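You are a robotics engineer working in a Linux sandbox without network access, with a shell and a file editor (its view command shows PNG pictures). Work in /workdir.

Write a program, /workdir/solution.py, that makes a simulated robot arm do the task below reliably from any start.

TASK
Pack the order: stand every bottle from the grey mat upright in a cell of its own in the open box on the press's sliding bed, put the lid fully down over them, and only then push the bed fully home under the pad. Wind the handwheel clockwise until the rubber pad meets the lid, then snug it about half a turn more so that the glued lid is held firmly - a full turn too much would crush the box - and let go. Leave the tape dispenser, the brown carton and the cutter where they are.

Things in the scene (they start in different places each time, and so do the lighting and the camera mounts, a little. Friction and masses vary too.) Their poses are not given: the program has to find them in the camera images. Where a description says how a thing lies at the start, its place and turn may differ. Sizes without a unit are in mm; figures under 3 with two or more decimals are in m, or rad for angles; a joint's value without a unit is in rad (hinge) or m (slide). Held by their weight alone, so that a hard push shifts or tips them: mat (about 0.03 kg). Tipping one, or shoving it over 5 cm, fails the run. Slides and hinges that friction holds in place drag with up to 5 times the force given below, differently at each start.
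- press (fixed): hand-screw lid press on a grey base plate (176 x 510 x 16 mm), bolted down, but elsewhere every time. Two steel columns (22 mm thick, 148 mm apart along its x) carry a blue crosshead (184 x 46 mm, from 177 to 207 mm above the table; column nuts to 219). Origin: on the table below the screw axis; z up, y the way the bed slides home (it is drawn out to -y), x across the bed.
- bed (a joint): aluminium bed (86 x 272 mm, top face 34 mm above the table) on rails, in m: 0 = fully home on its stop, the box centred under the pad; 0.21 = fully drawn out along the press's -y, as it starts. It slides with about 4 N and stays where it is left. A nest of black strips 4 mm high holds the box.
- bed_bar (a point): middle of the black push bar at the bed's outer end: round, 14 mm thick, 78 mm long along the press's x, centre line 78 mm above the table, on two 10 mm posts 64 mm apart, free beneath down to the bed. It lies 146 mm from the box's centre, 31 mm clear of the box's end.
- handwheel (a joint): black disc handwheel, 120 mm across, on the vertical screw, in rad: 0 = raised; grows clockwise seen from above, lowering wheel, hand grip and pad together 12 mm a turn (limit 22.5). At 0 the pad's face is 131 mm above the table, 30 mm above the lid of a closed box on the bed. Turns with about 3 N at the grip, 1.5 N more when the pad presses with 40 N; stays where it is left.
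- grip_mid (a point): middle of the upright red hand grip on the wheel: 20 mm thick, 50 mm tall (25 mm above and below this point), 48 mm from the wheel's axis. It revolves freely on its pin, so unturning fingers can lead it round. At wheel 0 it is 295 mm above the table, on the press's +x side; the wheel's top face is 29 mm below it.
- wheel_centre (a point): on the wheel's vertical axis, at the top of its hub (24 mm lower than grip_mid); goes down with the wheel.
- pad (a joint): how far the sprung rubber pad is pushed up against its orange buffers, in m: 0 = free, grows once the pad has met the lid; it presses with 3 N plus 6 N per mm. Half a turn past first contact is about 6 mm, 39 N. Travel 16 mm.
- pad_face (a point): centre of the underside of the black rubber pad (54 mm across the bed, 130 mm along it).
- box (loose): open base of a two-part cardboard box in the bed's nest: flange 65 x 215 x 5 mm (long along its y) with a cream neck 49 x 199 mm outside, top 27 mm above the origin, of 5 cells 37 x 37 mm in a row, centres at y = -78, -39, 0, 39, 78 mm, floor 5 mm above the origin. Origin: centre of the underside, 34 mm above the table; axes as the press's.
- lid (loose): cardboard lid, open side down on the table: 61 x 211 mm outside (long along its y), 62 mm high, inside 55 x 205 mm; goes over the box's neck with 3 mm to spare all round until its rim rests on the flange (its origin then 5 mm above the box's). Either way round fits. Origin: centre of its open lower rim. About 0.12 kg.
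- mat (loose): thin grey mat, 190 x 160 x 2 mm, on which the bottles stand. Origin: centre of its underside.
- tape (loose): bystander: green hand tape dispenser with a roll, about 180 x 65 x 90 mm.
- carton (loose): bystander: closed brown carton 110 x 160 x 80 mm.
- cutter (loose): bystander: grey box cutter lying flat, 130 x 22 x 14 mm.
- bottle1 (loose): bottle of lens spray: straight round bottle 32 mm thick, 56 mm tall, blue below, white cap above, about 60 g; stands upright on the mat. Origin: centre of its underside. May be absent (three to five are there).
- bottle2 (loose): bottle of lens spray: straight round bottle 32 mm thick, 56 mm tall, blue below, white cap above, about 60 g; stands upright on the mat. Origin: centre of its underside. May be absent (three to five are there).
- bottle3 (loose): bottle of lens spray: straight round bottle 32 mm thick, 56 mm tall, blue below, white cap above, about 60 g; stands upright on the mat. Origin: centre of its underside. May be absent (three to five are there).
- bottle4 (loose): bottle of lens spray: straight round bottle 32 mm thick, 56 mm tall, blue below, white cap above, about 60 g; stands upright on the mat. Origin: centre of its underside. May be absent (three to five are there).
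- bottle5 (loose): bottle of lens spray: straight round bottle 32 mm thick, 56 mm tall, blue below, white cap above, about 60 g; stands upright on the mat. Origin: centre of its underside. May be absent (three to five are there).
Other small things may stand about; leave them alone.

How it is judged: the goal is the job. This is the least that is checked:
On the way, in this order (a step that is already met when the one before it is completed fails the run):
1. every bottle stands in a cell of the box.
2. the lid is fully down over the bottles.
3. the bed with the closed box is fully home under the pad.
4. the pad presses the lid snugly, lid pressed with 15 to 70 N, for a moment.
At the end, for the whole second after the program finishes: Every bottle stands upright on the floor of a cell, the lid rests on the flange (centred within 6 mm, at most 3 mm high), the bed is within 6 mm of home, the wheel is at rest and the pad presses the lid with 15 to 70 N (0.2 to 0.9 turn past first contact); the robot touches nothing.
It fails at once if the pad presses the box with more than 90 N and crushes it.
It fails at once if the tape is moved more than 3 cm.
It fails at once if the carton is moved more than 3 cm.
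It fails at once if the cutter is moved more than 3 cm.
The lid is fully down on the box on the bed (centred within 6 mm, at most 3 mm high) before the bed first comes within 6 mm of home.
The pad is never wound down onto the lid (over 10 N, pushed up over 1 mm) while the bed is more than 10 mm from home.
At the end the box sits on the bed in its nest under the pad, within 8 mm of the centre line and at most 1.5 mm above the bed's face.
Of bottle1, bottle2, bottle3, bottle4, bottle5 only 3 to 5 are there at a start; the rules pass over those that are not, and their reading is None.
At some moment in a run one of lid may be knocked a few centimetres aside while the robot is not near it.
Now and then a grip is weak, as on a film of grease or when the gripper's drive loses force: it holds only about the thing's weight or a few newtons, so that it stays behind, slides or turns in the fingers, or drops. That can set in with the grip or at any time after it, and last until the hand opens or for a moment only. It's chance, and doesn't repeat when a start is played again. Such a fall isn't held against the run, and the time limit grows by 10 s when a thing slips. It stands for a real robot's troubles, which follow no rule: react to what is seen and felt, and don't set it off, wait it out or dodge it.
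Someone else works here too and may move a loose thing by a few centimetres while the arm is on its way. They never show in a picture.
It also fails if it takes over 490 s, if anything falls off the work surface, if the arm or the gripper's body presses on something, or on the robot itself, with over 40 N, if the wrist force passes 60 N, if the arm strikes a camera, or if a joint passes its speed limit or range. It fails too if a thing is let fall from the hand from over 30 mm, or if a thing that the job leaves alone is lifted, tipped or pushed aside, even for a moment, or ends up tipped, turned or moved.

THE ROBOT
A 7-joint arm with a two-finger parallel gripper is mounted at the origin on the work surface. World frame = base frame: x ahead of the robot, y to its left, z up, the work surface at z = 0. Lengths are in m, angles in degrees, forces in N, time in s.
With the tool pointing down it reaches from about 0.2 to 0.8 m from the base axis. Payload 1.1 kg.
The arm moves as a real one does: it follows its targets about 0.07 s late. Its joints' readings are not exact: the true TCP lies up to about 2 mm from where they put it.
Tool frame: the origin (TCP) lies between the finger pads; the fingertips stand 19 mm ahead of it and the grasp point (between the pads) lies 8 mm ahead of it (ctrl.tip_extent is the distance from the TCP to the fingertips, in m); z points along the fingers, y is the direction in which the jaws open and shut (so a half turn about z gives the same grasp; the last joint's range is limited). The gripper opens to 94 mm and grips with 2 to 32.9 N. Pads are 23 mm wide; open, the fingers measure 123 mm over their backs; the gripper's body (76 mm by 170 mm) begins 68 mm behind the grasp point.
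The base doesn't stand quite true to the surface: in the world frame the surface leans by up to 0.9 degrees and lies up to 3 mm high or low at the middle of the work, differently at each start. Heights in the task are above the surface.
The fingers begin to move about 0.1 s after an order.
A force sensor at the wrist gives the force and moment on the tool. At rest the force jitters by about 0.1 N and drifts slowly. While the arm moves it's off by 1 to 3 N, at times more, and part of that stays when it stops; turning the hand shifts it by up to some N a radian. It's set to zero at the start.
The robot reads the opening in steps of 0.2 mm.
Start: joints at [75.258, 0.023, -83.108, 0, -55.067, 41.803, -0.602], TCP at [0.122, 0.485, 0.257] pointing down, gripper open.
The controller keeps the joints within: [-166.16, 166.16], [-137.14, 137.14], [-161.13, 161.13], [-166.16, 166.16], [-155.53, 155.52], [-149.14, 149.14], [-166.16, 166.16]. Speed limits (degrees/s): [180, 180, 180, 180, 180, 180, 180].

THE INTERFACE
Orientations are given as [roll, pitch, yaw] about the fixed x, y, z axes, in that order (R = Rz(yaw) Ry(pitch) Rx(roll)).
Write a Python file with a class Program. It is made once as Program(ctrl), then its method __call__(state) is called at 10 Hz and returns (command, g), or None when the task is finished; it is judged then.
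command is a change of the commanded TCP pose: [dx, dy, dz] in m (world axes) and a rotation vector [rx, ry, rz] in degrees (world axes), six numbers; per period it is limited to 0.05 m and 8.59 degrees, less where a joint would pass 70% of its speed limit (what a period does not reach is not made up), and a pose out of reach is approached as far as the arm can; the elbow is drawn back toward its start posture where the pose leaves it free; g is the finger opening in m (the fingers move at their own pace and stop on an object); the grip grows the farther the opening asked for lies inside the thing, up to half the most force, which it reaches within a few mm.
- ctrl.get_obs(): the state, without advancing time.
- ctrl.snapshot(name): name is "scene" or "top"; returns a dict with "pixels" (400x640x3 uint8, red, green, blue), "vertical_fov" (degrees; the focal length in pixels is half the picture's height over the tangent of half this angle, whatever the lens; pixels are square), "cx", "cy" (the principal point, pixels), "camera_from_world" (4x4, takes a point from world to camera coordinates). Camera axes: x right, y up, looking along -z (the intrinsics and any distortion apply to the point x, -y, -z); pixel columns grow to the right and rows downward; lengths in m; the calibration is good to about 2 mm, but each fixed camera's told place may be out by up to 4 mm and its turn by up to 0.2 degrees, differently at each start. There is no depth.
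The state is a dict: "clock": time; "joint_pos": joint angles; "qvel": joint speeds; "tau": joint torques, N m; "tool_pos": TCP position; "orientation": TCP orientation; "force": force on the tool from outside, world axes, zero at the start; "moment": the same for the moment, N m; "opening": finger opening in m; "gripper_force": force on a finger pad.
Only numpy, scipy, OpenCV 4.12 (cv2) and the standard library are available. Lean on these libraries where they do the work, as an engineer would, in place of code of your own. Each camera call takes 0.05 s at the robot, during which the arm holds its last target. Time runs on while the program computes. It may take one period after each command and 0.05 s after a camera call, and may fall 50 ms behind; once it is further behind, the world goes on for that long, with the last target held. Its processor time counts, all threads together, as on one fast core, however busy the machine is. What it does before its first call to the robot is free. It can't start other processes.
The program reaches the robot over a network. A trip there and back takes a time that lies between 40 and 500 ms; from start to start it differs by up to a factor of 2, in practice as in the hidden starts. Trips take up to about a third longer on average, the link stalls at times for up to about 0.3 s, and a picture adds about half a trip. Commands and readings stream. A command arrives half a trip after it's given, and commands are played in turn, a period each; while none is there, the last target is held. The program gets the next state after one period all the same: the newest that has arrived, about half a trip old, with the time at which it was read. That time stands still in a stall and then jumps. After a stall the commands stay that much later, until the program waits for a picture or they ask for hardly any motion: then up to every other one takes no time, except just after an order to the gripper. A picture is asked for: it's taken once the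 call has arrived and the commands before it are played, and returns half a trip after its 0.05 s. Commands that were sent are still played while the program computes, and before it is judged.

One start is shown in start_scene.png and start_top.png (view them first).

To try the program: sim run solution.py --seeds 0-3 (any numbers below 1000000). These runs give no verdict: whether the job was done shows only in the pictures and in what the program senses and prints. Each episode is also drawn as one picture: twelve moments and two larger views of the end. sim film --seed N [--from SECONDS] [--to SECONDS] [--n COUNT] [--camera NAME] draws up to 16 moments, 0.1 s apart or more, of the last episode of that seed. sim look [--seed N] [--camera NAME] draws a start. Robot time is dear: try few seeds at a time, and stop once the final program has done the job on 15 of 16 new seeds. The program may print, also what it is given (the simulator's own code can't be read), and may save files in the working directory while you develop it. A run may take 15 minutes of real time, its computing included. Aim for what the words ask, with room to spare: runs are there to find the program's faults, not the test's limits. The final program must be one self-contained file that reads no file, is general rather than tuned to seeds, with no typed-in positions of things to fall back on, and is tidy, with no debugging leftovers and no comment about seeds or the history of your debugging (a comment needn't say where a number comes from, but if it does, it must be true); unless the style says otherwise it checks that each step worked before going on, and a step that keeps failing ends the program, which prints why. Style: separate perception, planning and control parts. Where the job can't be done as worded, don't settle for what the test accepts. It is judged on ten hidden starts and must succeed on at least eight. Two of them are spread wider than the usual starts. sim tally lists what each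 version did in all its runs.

View /workdir/start_scene.png

View /workdir/start_top.png

```bash
cd /workdir; ls -la; sim --help; sim run --help; sim look --help; sim film --help; nproc; python3 -V
```

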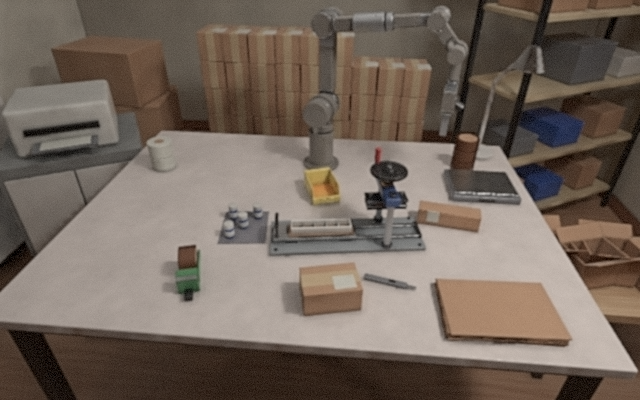

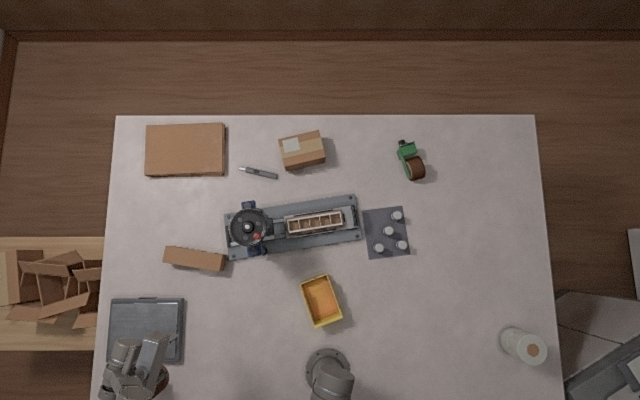

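```text
total 712
drwxr-xr-x  3 agent agent   4096 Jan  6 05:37 .
drwxr-xr-x 23 root  root    4096 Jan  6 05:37 ..
drwxr-xr-x  2 agent agent   4096 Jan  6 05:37 pics
-rw-r--r--  1 agent agent 381290 Jan  1  1970 start_scene.png
-rw-r--r--  1 agent agent 327849 Jan  1  1970 start_top.png
usage: sim [-h] {run,look,film,tally} ...

positional arguments:
  {run,look,film,tally}

options:
  -h, --help            show this help message and exit
usage: sim run [-h] [--seeds SEEDS] [--film] program

positional arguments:
  program

options:
  -h, --help     show this help message and exit
  --seeds SEEDS
  --film
usage: sim look [-h] [--seed SEED] [--camera CAMERA]

options:
  -h, --help       show this help message and exit
  --seed SEED
  --camera CAMERA
usage: sim film [-h] [--seed SEED] [--from START] [--to STOP] [--n N]
                [--camera CAMERA]

options:
  -h, --help       show this help message and exit
  --seed SEED
  --from START
  --to STOP
  --n N
  --camera CAMERA
4
Python 3.13.15
```

```bash
cd /workdir; ls -la . pics; sim tally; for s in 0 1 2; do sim look --seed $s; done; ls pics
```

```text
.:
total 712
drwxr-xr-x  3 agent agent   4096 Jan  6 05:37 .
drwxr-xr-x 23 root  root    4096 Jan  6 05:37 ..
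drwxr-xr-x  2 agent agent   4096 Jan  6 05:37 pics
-rw-r--r--  1 agent agent 381290 Jan  1  1970 start_scene.png
-rw-r--r--  1 agent agent 327849 Jan  1  1970 start_top.png

pics:
total 8
drwxr-xr-x 2 agent agent 4096 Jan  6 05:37 .
drwxr-xr-x 3 agent agent 4096 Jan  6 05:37 ..
no runs yet
picture: /workdir/pics/look_1.png
picture: /workdir/pics/look_2.png
picture: /workdir/pics/look_3.png
look_1.png
look_2.png
look_3.png
```

View /workdir/pics/look_1.png

View /workdir/pics/look_2.png

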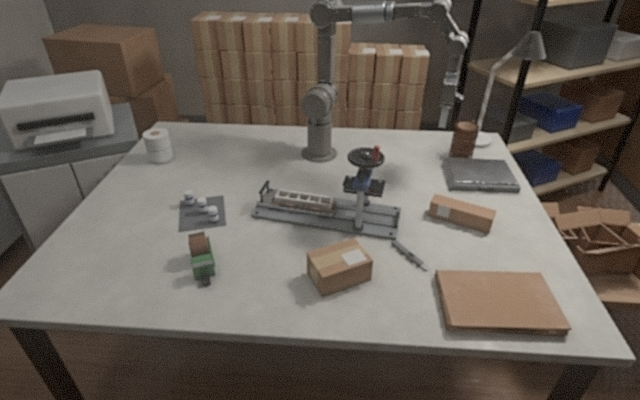

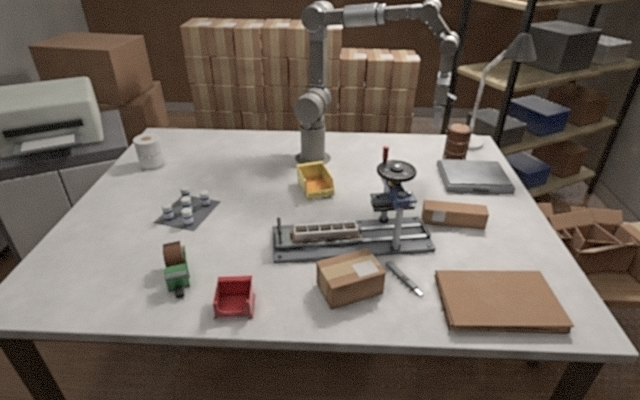

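```bash
cd /workdir; mkdir -p data dev; cat > dev/grab.py <<'E'
import numpy as np, pickle, os, time
class Program:
    def __init__(s, ctrl):
        s.c=ctrl
    def __call__(s, st):
        out={'st':st,'top':[],'scene':[]}
        for i in range(3):
            for n in ('top','scene'):
                out[n].append(s.c.snapshot(n))
        o=s.c.get_obs()
        print(o['clock'], s.c.tip_extent,[a for a in dir(s.c) if a[0]!='_'])
        k='%d'%(time.time()*1000)
        print(k,{a:b for a,b in out['top'][0].items() if a!='pixels'},{a:b for a,b in out['scene'][0].items() if a!='pixels'},st)
        pickle.dump(out,open('/workdir/data/g_%s.pkl'%k,'wb'))
        return None
E
time sim run dev/grab.py --seeds 0-1; ls data pics
```

```text
seed 0: ran (6.19 s)
  peaks (forces smoothed over 0.04 s; joint_speed as a share of its limit): {'wrist_N': 0.02, 'joint_speed': 0.0}
  printed:
    4.6417 0.019 ['PlanningError', 'get_obs', 'snapshot', 'tip_extent']
    1799216078113 {'vertical_fov': 58.57701284387978, 'cx': 317.6855218676073, 'cy': 194.3154653824534, 'camera_from_world': array([[-0.0058967 , -0.99996164, -0.00647626,  0.03692997],
           [ 0.98834849, -0.006813  ,  0.15205541, -0.62724641],
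           [-0.1520937 , -0.00550418,  0.98835075, -1.28259131],
           [ 0.        ,  0.        ,  0.        ,  1.        ]])} {'vertical_fov': 50.701461176559896, 'cx': 319.8838913196875, 'cy': 198.77739122659838, 'camera_from_world': array([[-0.07178956,  0.99732337,  0.01386915, -0.00811669],
           [-0.56546298, -0.05214994,  0.82312332,  0.19127806],
           [ 0.8216434 ,  0.05124917,  0.56769327, -1.87841949],
           [ 0.        ,  0.        ,  0.        ,  1.        ]])} {'clock': 0.0, 'joint_pos': array([ 7.52573918e+01,  5.60347851e-02, -8.31654203e+01,  5.48117384e-03,
           -5.50797161e+01,  4.18010442e+01, -6.00282808e-01]), 'qvel': array([-0.12776932, -0.05332995, -0.11890148, -0.01320718,  0.09270953,
            0.19915765,  0.02412754]), 'tau': array([-3.00386666e-02, -2.05679336e+01,  1.57941615e+01, -4.40782616e-01,
            1.32951007e+00,  9.25585920e-03,  7.96824034e-03]), 'tool_pos': array([0.12200707, 0.48447012, 0.25668109]), 'orientation': array([ 1.79993487e+02, -1.02152706e-01, -1.04141668e+02]), 'force': array([0., 0., 0.]), 'moment': array([-0.00253442, -0.00163936, -0.00381217]), 'gripper_force': 0.0, 'opening': 0.09405}
seed 1: ran (6.4 s)
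  peaks (forces smoothed over 0.04 s; joint_speed as a share of its limit): {'wrist_N': 0.02, 'joint_speed': 0.0}
  printed:
    4.7583 0.019 ['PlanningError', 'get_obs', 'snapshot', 'tip_extent']
    1799216078783 {'vertical_fov': 58.57701284387978, 'cx': 317.6855218676073, 'cy': 194.3154653824534, 'camera_from_world': array([[-2.00356760e-02, -9.99797744e-01, -1.74409433e-03,
             5.88935019e-02],
           [ 9.88758941e-01, -2.00729271e-02,  1.48164890e-01,
            -6.26409017e-01],
           [-1.48169932e-01,  1.24409486e-03,  9.88961133e-01,
            -1.30694313e+00],
           [ 0.00000000e+00,  0.00000000e+00,  0.00000000e+00,
             1.00000000e+00]])} {'vertical_fov': 50.701461176559896, 'cx': 319.8838913196875, 'cy': 198.77739122659838, 'camera_from_world': array([[-0.04389675,  0.99901001,  0.00721584, -0.03369861],
           [-0.53955117, -0.02978562,  0.84142579,  0.18000892],
           [ 0.84080771,  0.03304255,  0.54032451, -1.86454351],
           [ 0.        ,  0.        ,  0.        ,  1.        ]])} {'clock': 0.0, 'joint_pos': array([ 7.52586823e+01,  5.63359945e-02, -8.31664399e+01,  4.97939427e-03,
           -5.50794833e+01,  4.18037336e+01, -6.01963658e-01]), 'qvel': array([-0.10735109, -0.01559695,  0.12407633,  0.11145825,  0.12947411,
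            0.13195469,  0.07320376]), 'tau': array([-2.12526128e-01, -2.02361071e+01,  1.58099973e+01, -4.60054839e-01,
            1.37180285e+00, -9.26715932e-03,  7.90724982e-03]), 'tool_pos': array([0.12199496, 0.4844553 , 0.25666999]), 'orientation': array([ 1.79993942e+02, -1.05934956e-01, -1.04138756e+02]), 'force': array([0., 0., 0.]), 'moment': array([ 0.00376188, -0.00860702,  0.00254647]), 'gripper_force': 0.0, 'opening': 0.09405}
2 run
data:
g_1799216078113.pkl
g_1799216078783.pkl

pics:
look_1.png
look_2.png
look_3.png

real	0m7.791s
user	0m0.020s
sys	0m0.028s
```

```bash
cd /workdir; sed -i 's/range(3)/range(2)/; /print(k/d' dev/grab.py; sim run dev/grab.py --seeds 2-19 | grep -E "seed|0.019"; cd data; i=0; for f in $(ls g_*.pkl|sort); do mv $f s$i.pkl; i=$((i+1)); done; cd ..; cat > dev/m.py <<'E'
import pickle,numpy as np,cv2
D=[pickle.load(open(f'data/s{i}.pkl','rb')) for i in range(20)]
ims=[d['top'][0]['pixels'][100:400,80:560,::-1] for d in D]
cv2.imwrite('pics/a.png',np.vstack([np.hstack(ims[i*4:i*4+4]) for i in range(5)]))
d=D[1]
a=np.mean([x['pixels'] for x in d['top']],0).astype(np.uint8)[150:320,150:490,::-1]
b=np.mean([x['pixels'] for x in d['scene']],0).astype(np.uint8)[130:280,150:490,::-1]
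cv2.imwrite('pics/b.png',cv2.resize(np.vstack([a,b]),None,fx=4.5,fy=4.5,interpolation=cv2.INTER_CUBIC))
for d in D[:6]:
  for n in('top','scene'):
    s=d[n][0];print(n,s['vertical_fov'],s['cx'],s['cy'],np.linalg.inv(s['camera_from_world'])[:3,3])
E
python3 dev/m.py
```

View /workdir/pics/a.png

View /workdir/pics/b.png

```text
seed 2: ran (3.57 s)
    2.1 0.019 ['PlanningError', 'get_obs', 'snapshot', 'tip_extent']
seed 3: ran (4.68 s)
    3.125 0.019 ['PlanningError', 'get_obs', 'snapshot', 'tip_extent']
seed 4: ran (3.48 s)
    1.9583 0.019 ['PlanningError', 'get_obs', 'snapshot', 'tip_extent']
seed 5: ran (3.67 s)
    2.1833 0.019 ['PlanningError', 'get_obs', 'snapshot', 'tip_extent']
seed 6: ran (3.61 s)
    2.1417 0.019 ['PlanningError', 'get_obs', 'snapshot', 'tip_extent']
seed 7: ran (4.88 s)
    3.3417 0.019 ['PlanningError', 'get_obs', 'snapshot', 'tip_extent']
seed 8: ran (5.03 s)
    3.475 0.019 ['PlanningError', 'get_obs', 'snapshot', 'tip_extent']
seed 9: ran (3.68 s)
    2.2167 0.019 ['PlanningError', 'get_obs', 'snapshot', 'tip_extent']
seed 10: ran (4.53 s)
    2.9667 0.019 ['PlanningError', 'get_obs', 'snapshot', 'tip_extent']
seed 11: ran (4.73 s)
    3.125 0.019 ['PlanningError', 'get_obs', 'snapshot', 'tip_extent']
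seed 12: ran (3.57 s)
    2.1167 0.019 ['PlanningError', 'get_obs', 'snapshot', 'tip_extent']
seed 13: ran (4.58 s)
    3.05 0.019 ['PlanningError', 'get_obs', 'snapshot', 'tip_extent']
seed 14: ran (4.71 s)
    3.1583 0.019 ['PlanningError', 'get_obs', 'snapshot', 'tip_extent']
seed 15: ran (4.35 s)
    2.8167 0.019 ['PlanningError', 'get_obs', 'snapshot', 'tip_extent']
seed 16: ran (4.58 s)
    3.025 0.019 ['PlanningError', 'get_obs', 'snapshot', 'tip_extent']
seed 17: ran (4.66 s)
    3.1167 0.019 ['PlanningError', 'get_obs', 'snapshot', 'tip_extent']
seed 18: ran (3.8 s)
    2.3 0.019 ['PlanningError', 'get_obs', 'snapshot', 'tip_extent']
seed 19: ran (4.78 s)
    3.175 0.019 ['PlanningError', 'get_obs', 'snapshot', 'tip_extent']
top 58.57701284387978 317.6855218676073 194.3154653824534 [0.42508175 0.02559551 1.36326547]
scene 50.701461176559896 319.8838913196875 198.77739122659838 [1.65096894 0.11433755 0.90903324]
top 58.57701284387978 317.6855218676073 194.3154653824534 [0.42689781 0.04793369 1.3854305 ]
scene 50.701461176559896 319.8838913196875 198.77739122659838 [1.66336733 0.10063619 0.85623757]
top 58.57701284387978 317.6855218676073 194.3154653824534 [0.41571407 0.05028349 1.3854327 ]
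scene 50.701461176559896 319.8838913196875 198.77739122659838 [1.66831054 0.11715304 0.89679726]
top 58.57701284387978 317.6855218676073 194.3154653824534 [0.42259533 0.03766145 1.39219767]
scene 50.701461176559896 319.8838913196875 198.77739122659838 [1.67487773 0.13862381 0.88613899]
top 58.57701284387978 317.6855218676073 194.3154653824534 [0.41899238 0.04157734 1.37390409]
scene 50.701461176559896 319.8838913196875 198.77739122659838 [1.65635112 0.09695252 0.89230596]
top 58.57701284387978 317.6855218676073 194.3154653824534 [0.41200936 0.04180246 1.38271108]
scene 50.701461176559896 319.8838913196875 198.77739122659838 [1.65582518 0.10668599 0.90866098]
```

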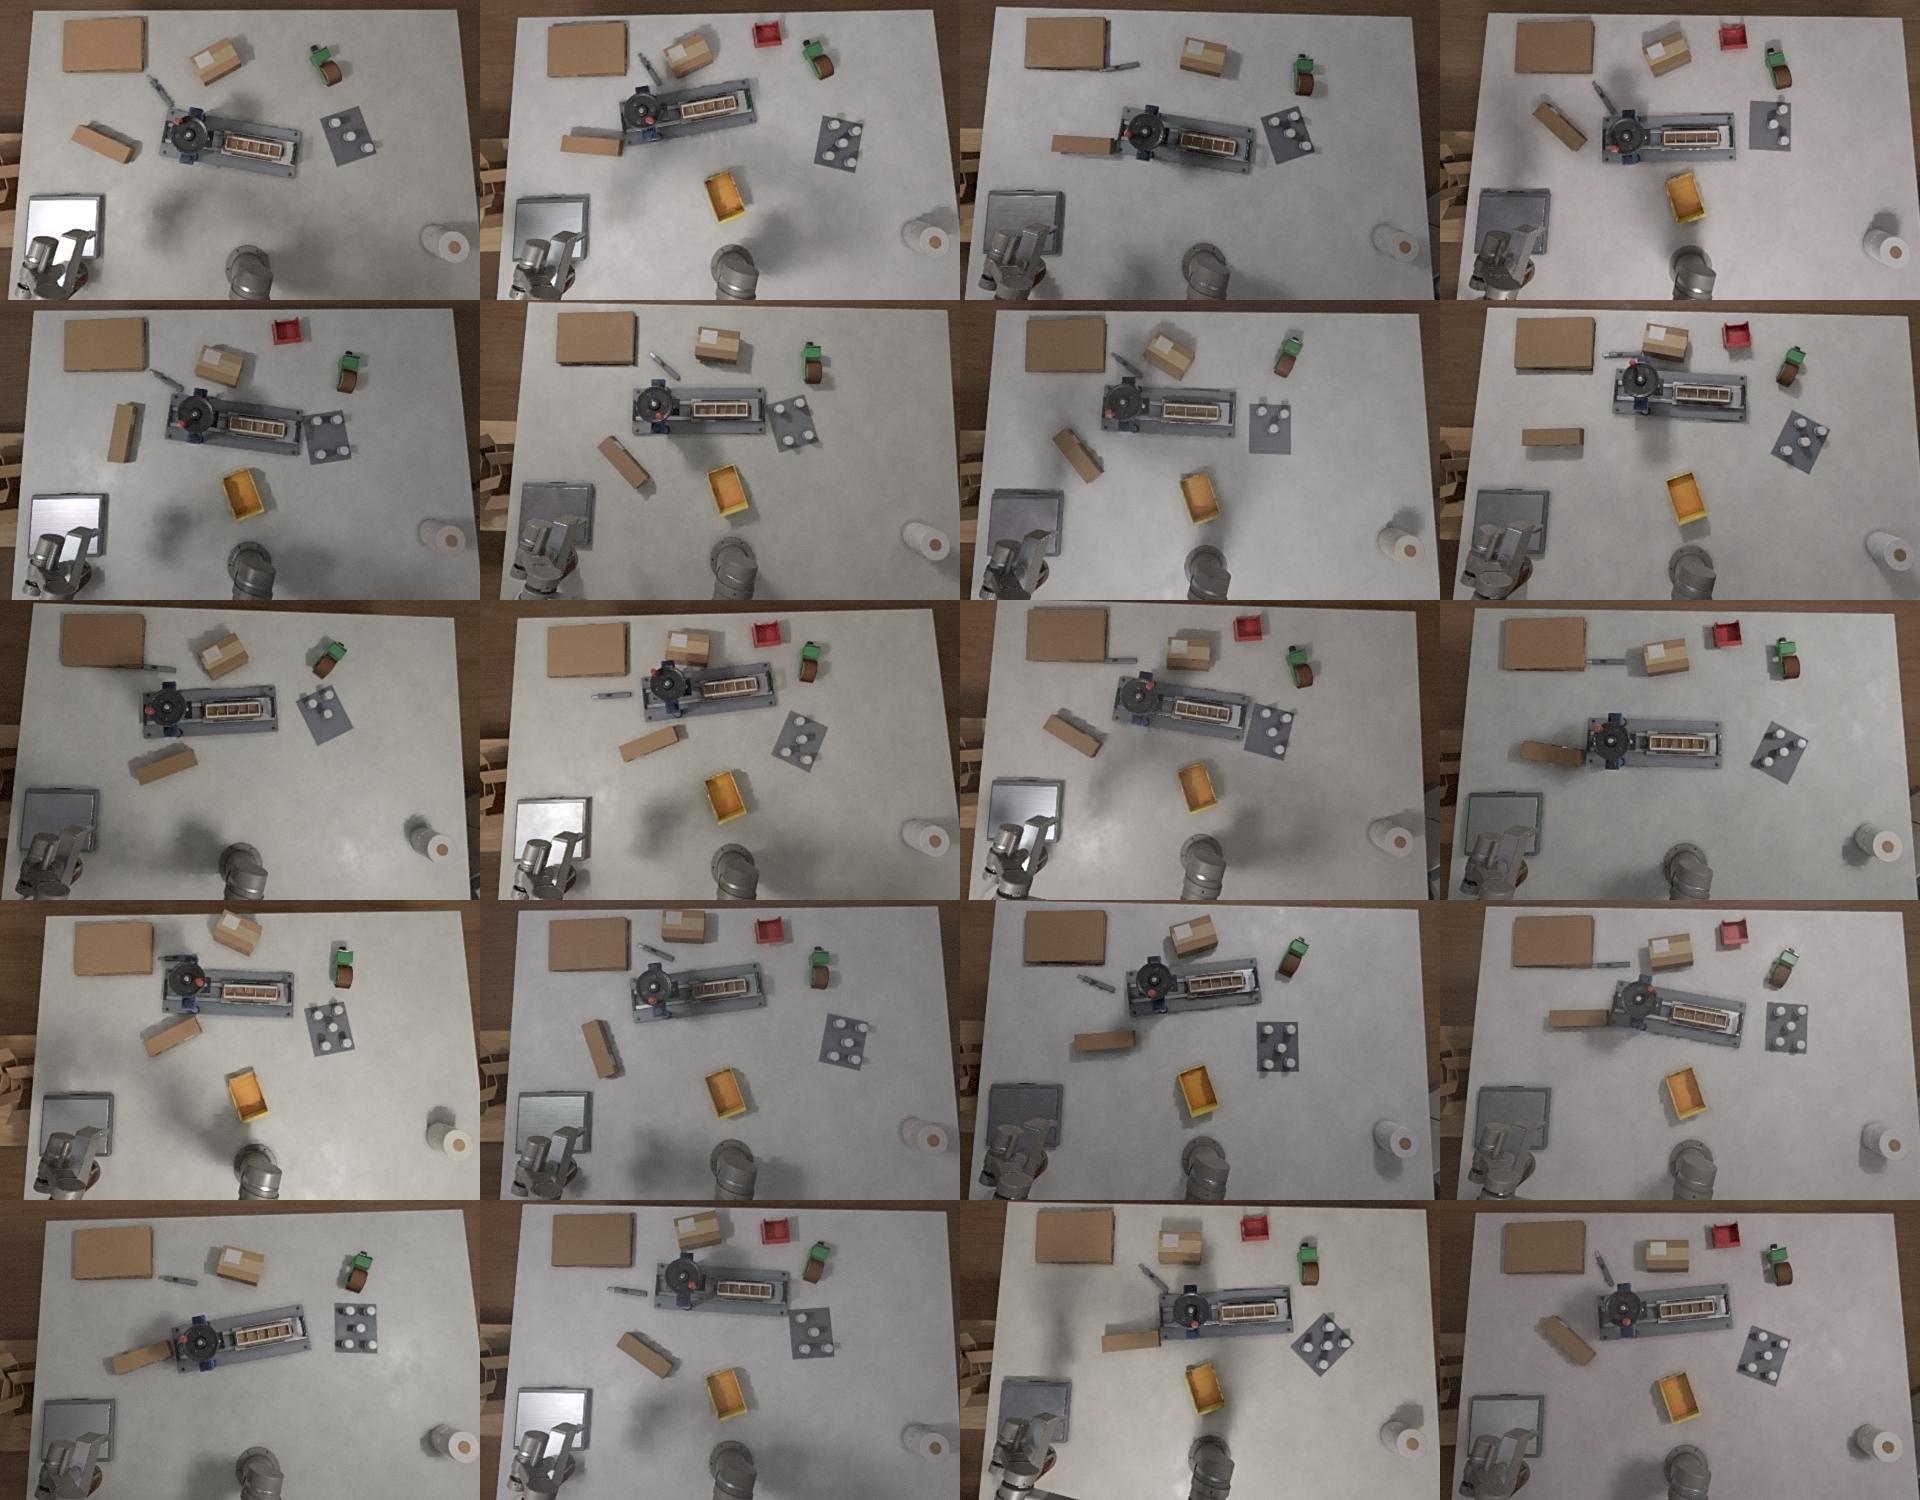

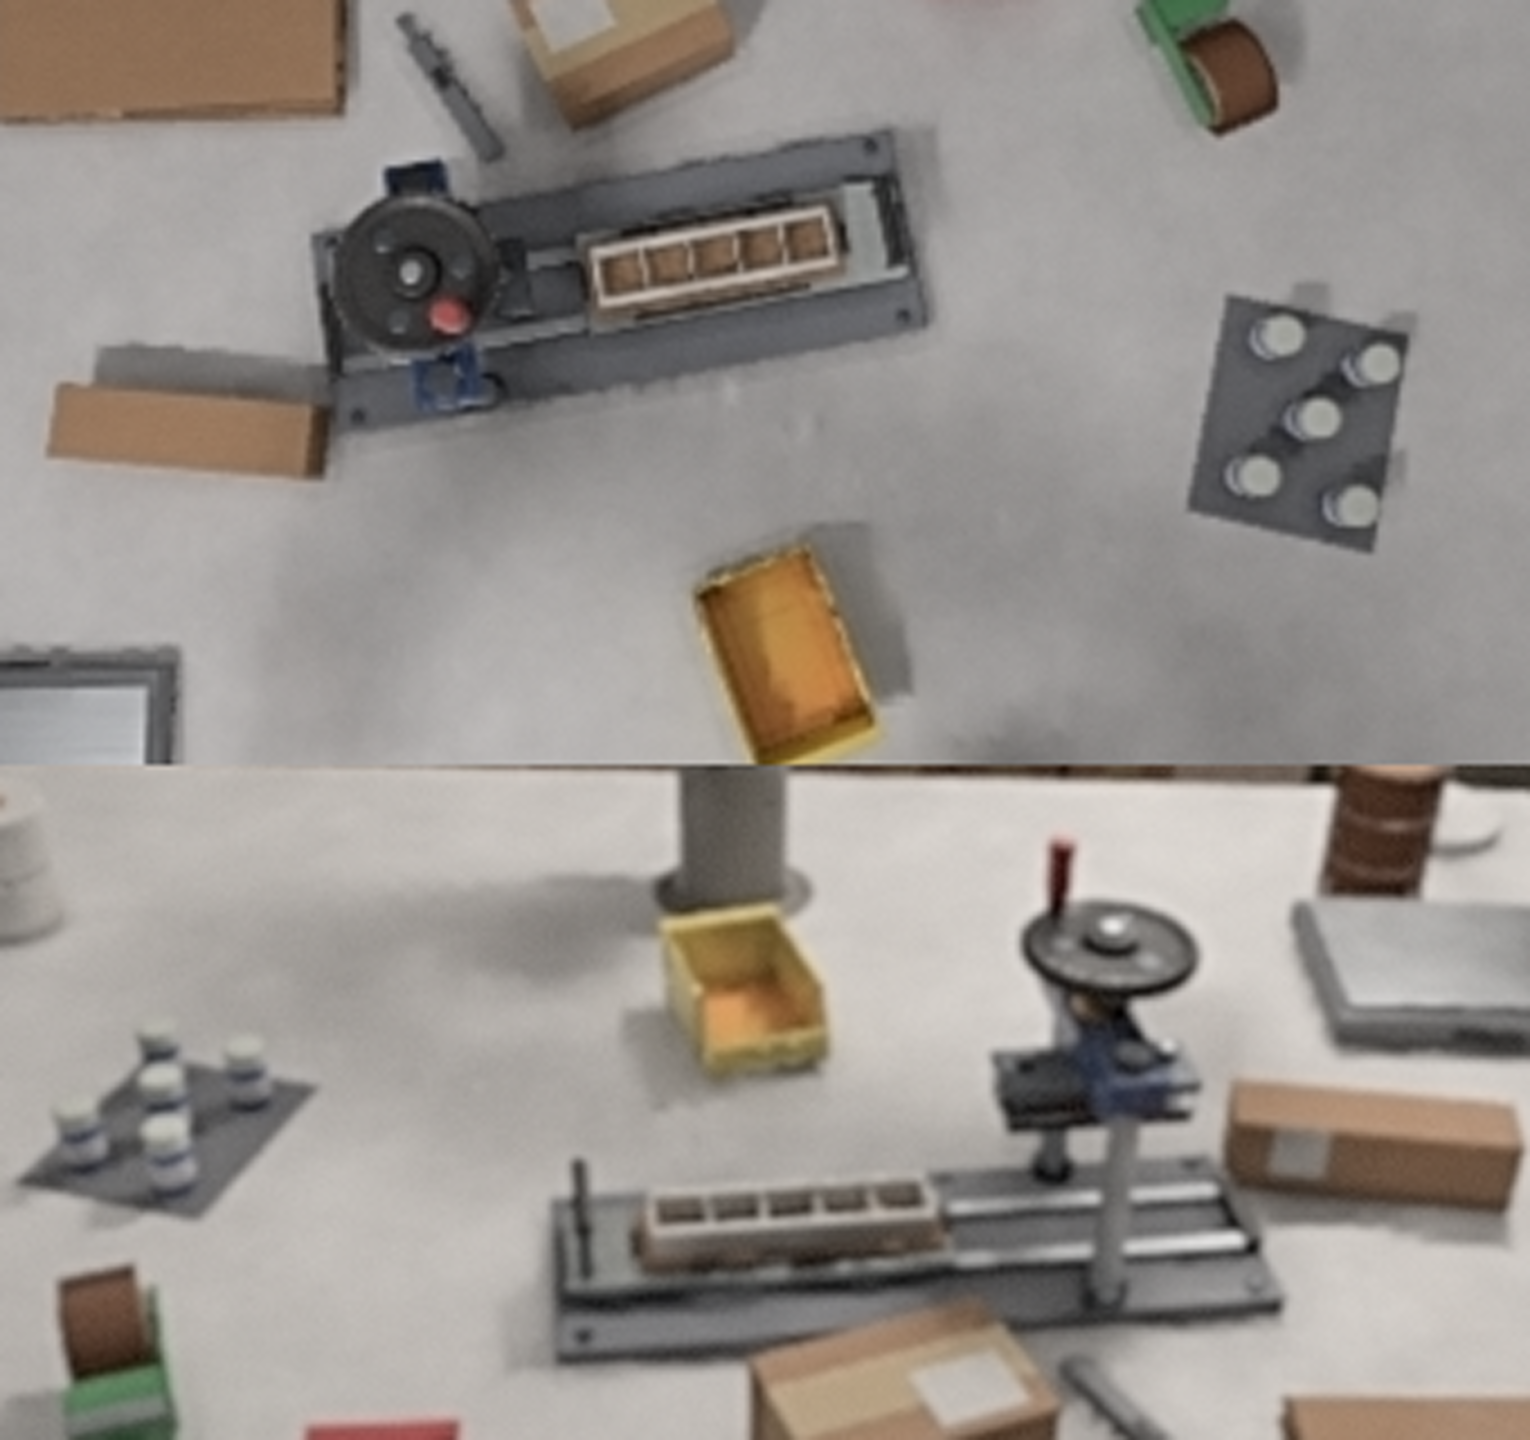

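```bash
cd /workdir; cat > dev/m2.py <<'E'
import pickle,numpy as np,cv2
from scipy import ndimage as ni
D=[pickle.load(open(f'data/s{i}.pkl','rb')) for i in range(20)]
print(D[0]['top'][0].keys())
for i in (1,3,5,7,12,18):
  for n,(r0,r1),(c0,c1) in (('top',(95,130),(130,510)),('scene',(300,375),(30,570))):
    g=np.mean([x['pixels'] for x in D[i][n]],0).mean(2)
    gy=ni.gaussian_filter(g,1,order=(1,0))[r0:r1,c0:c1]*(1 if n=='top' else -1)
    k=gy[1:-1].argmax(0)+1;j=np.arange(len(k));a,b,c=gy[k-1,j],gy[k,j],gy[k+1,j]
    y=k+0.5*(a-c)/(a-2*b+c);x=(j-len(j)/2)/(len(j)/2)
    m=np.ones(len(x),bool)
    if n=='scene': m=(j+c0<425)
    for t in (3,1,.5):
      p=np.polyfit(x[m],y[m],2);m=abs(np.polyval(p,x)-y)<t
    print(i,n,p.round(2),np.std((np.polyval(p,x)-y)[m]).round(3),m.mean().round(2),'noise',np.std(D[i][n][0]['pixels'].astype(float)-D[i][n][1]['pixels'])/1.41)
rows=[]
for i in (3,5,14):
  rows.append(cv2.resize(D[i]['top'][0]['pixels'][170:280,160:450,::-1],None,fx=5,fy=5,interpolation=cv2.INTER_NEAREST))
cv2.imwrite('pics/a.png',np.vstack(rows))
E
python3 dev/m2.py
```

View /workdir/pics/a.png

```text
dict_keys(['pixels', 'vertical_fov', 'cx', 'cy', 'camera_from_world'])
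1 top [ 0.08 -3.67 18.11] 0.074 1.0 noise 2.063542301636272
1 scene [-0.05 10.79 41.67] 0.065 1.0 noise 3.466973572718685
3 top [1.000e-02 2.130e+00 1.958e+01] 0.095 1.0 noise 2.2104415436621
3 scene [ 0.09 11.92 41.95] 0.051 1.0 noise 3.641768873171275
5 top [-0.03  3.56 10.16] 0.097 1.0 noise 2.154906428236197
5 scene [-0.31 14.09 42.2 ] 0.174 0.82 noise 3.192246906941882
7 top [-0.02  3.92 16.01] 0.098 1.0 noise 2.237494536611916
7 scene [-0.1   8.23 48.54] 0.114 1.0 noise 3.2922067345781665
12 top [-1.000e-02 -2.430e+00  1.813e+01] 0.083 0.97 noise 2.1286015258367397
12 scene [-3.000e-02  1.942e+01  4.187e+01] 0.093 0.89 noise 3.508289113470496
18 top [0.04 3.44 9.74] 0.058 1.0 noise 2.2984477218299717
18 scene [ 0.14 15.29 40.45] 0.066 0.98 noise 3.702100769626849
```

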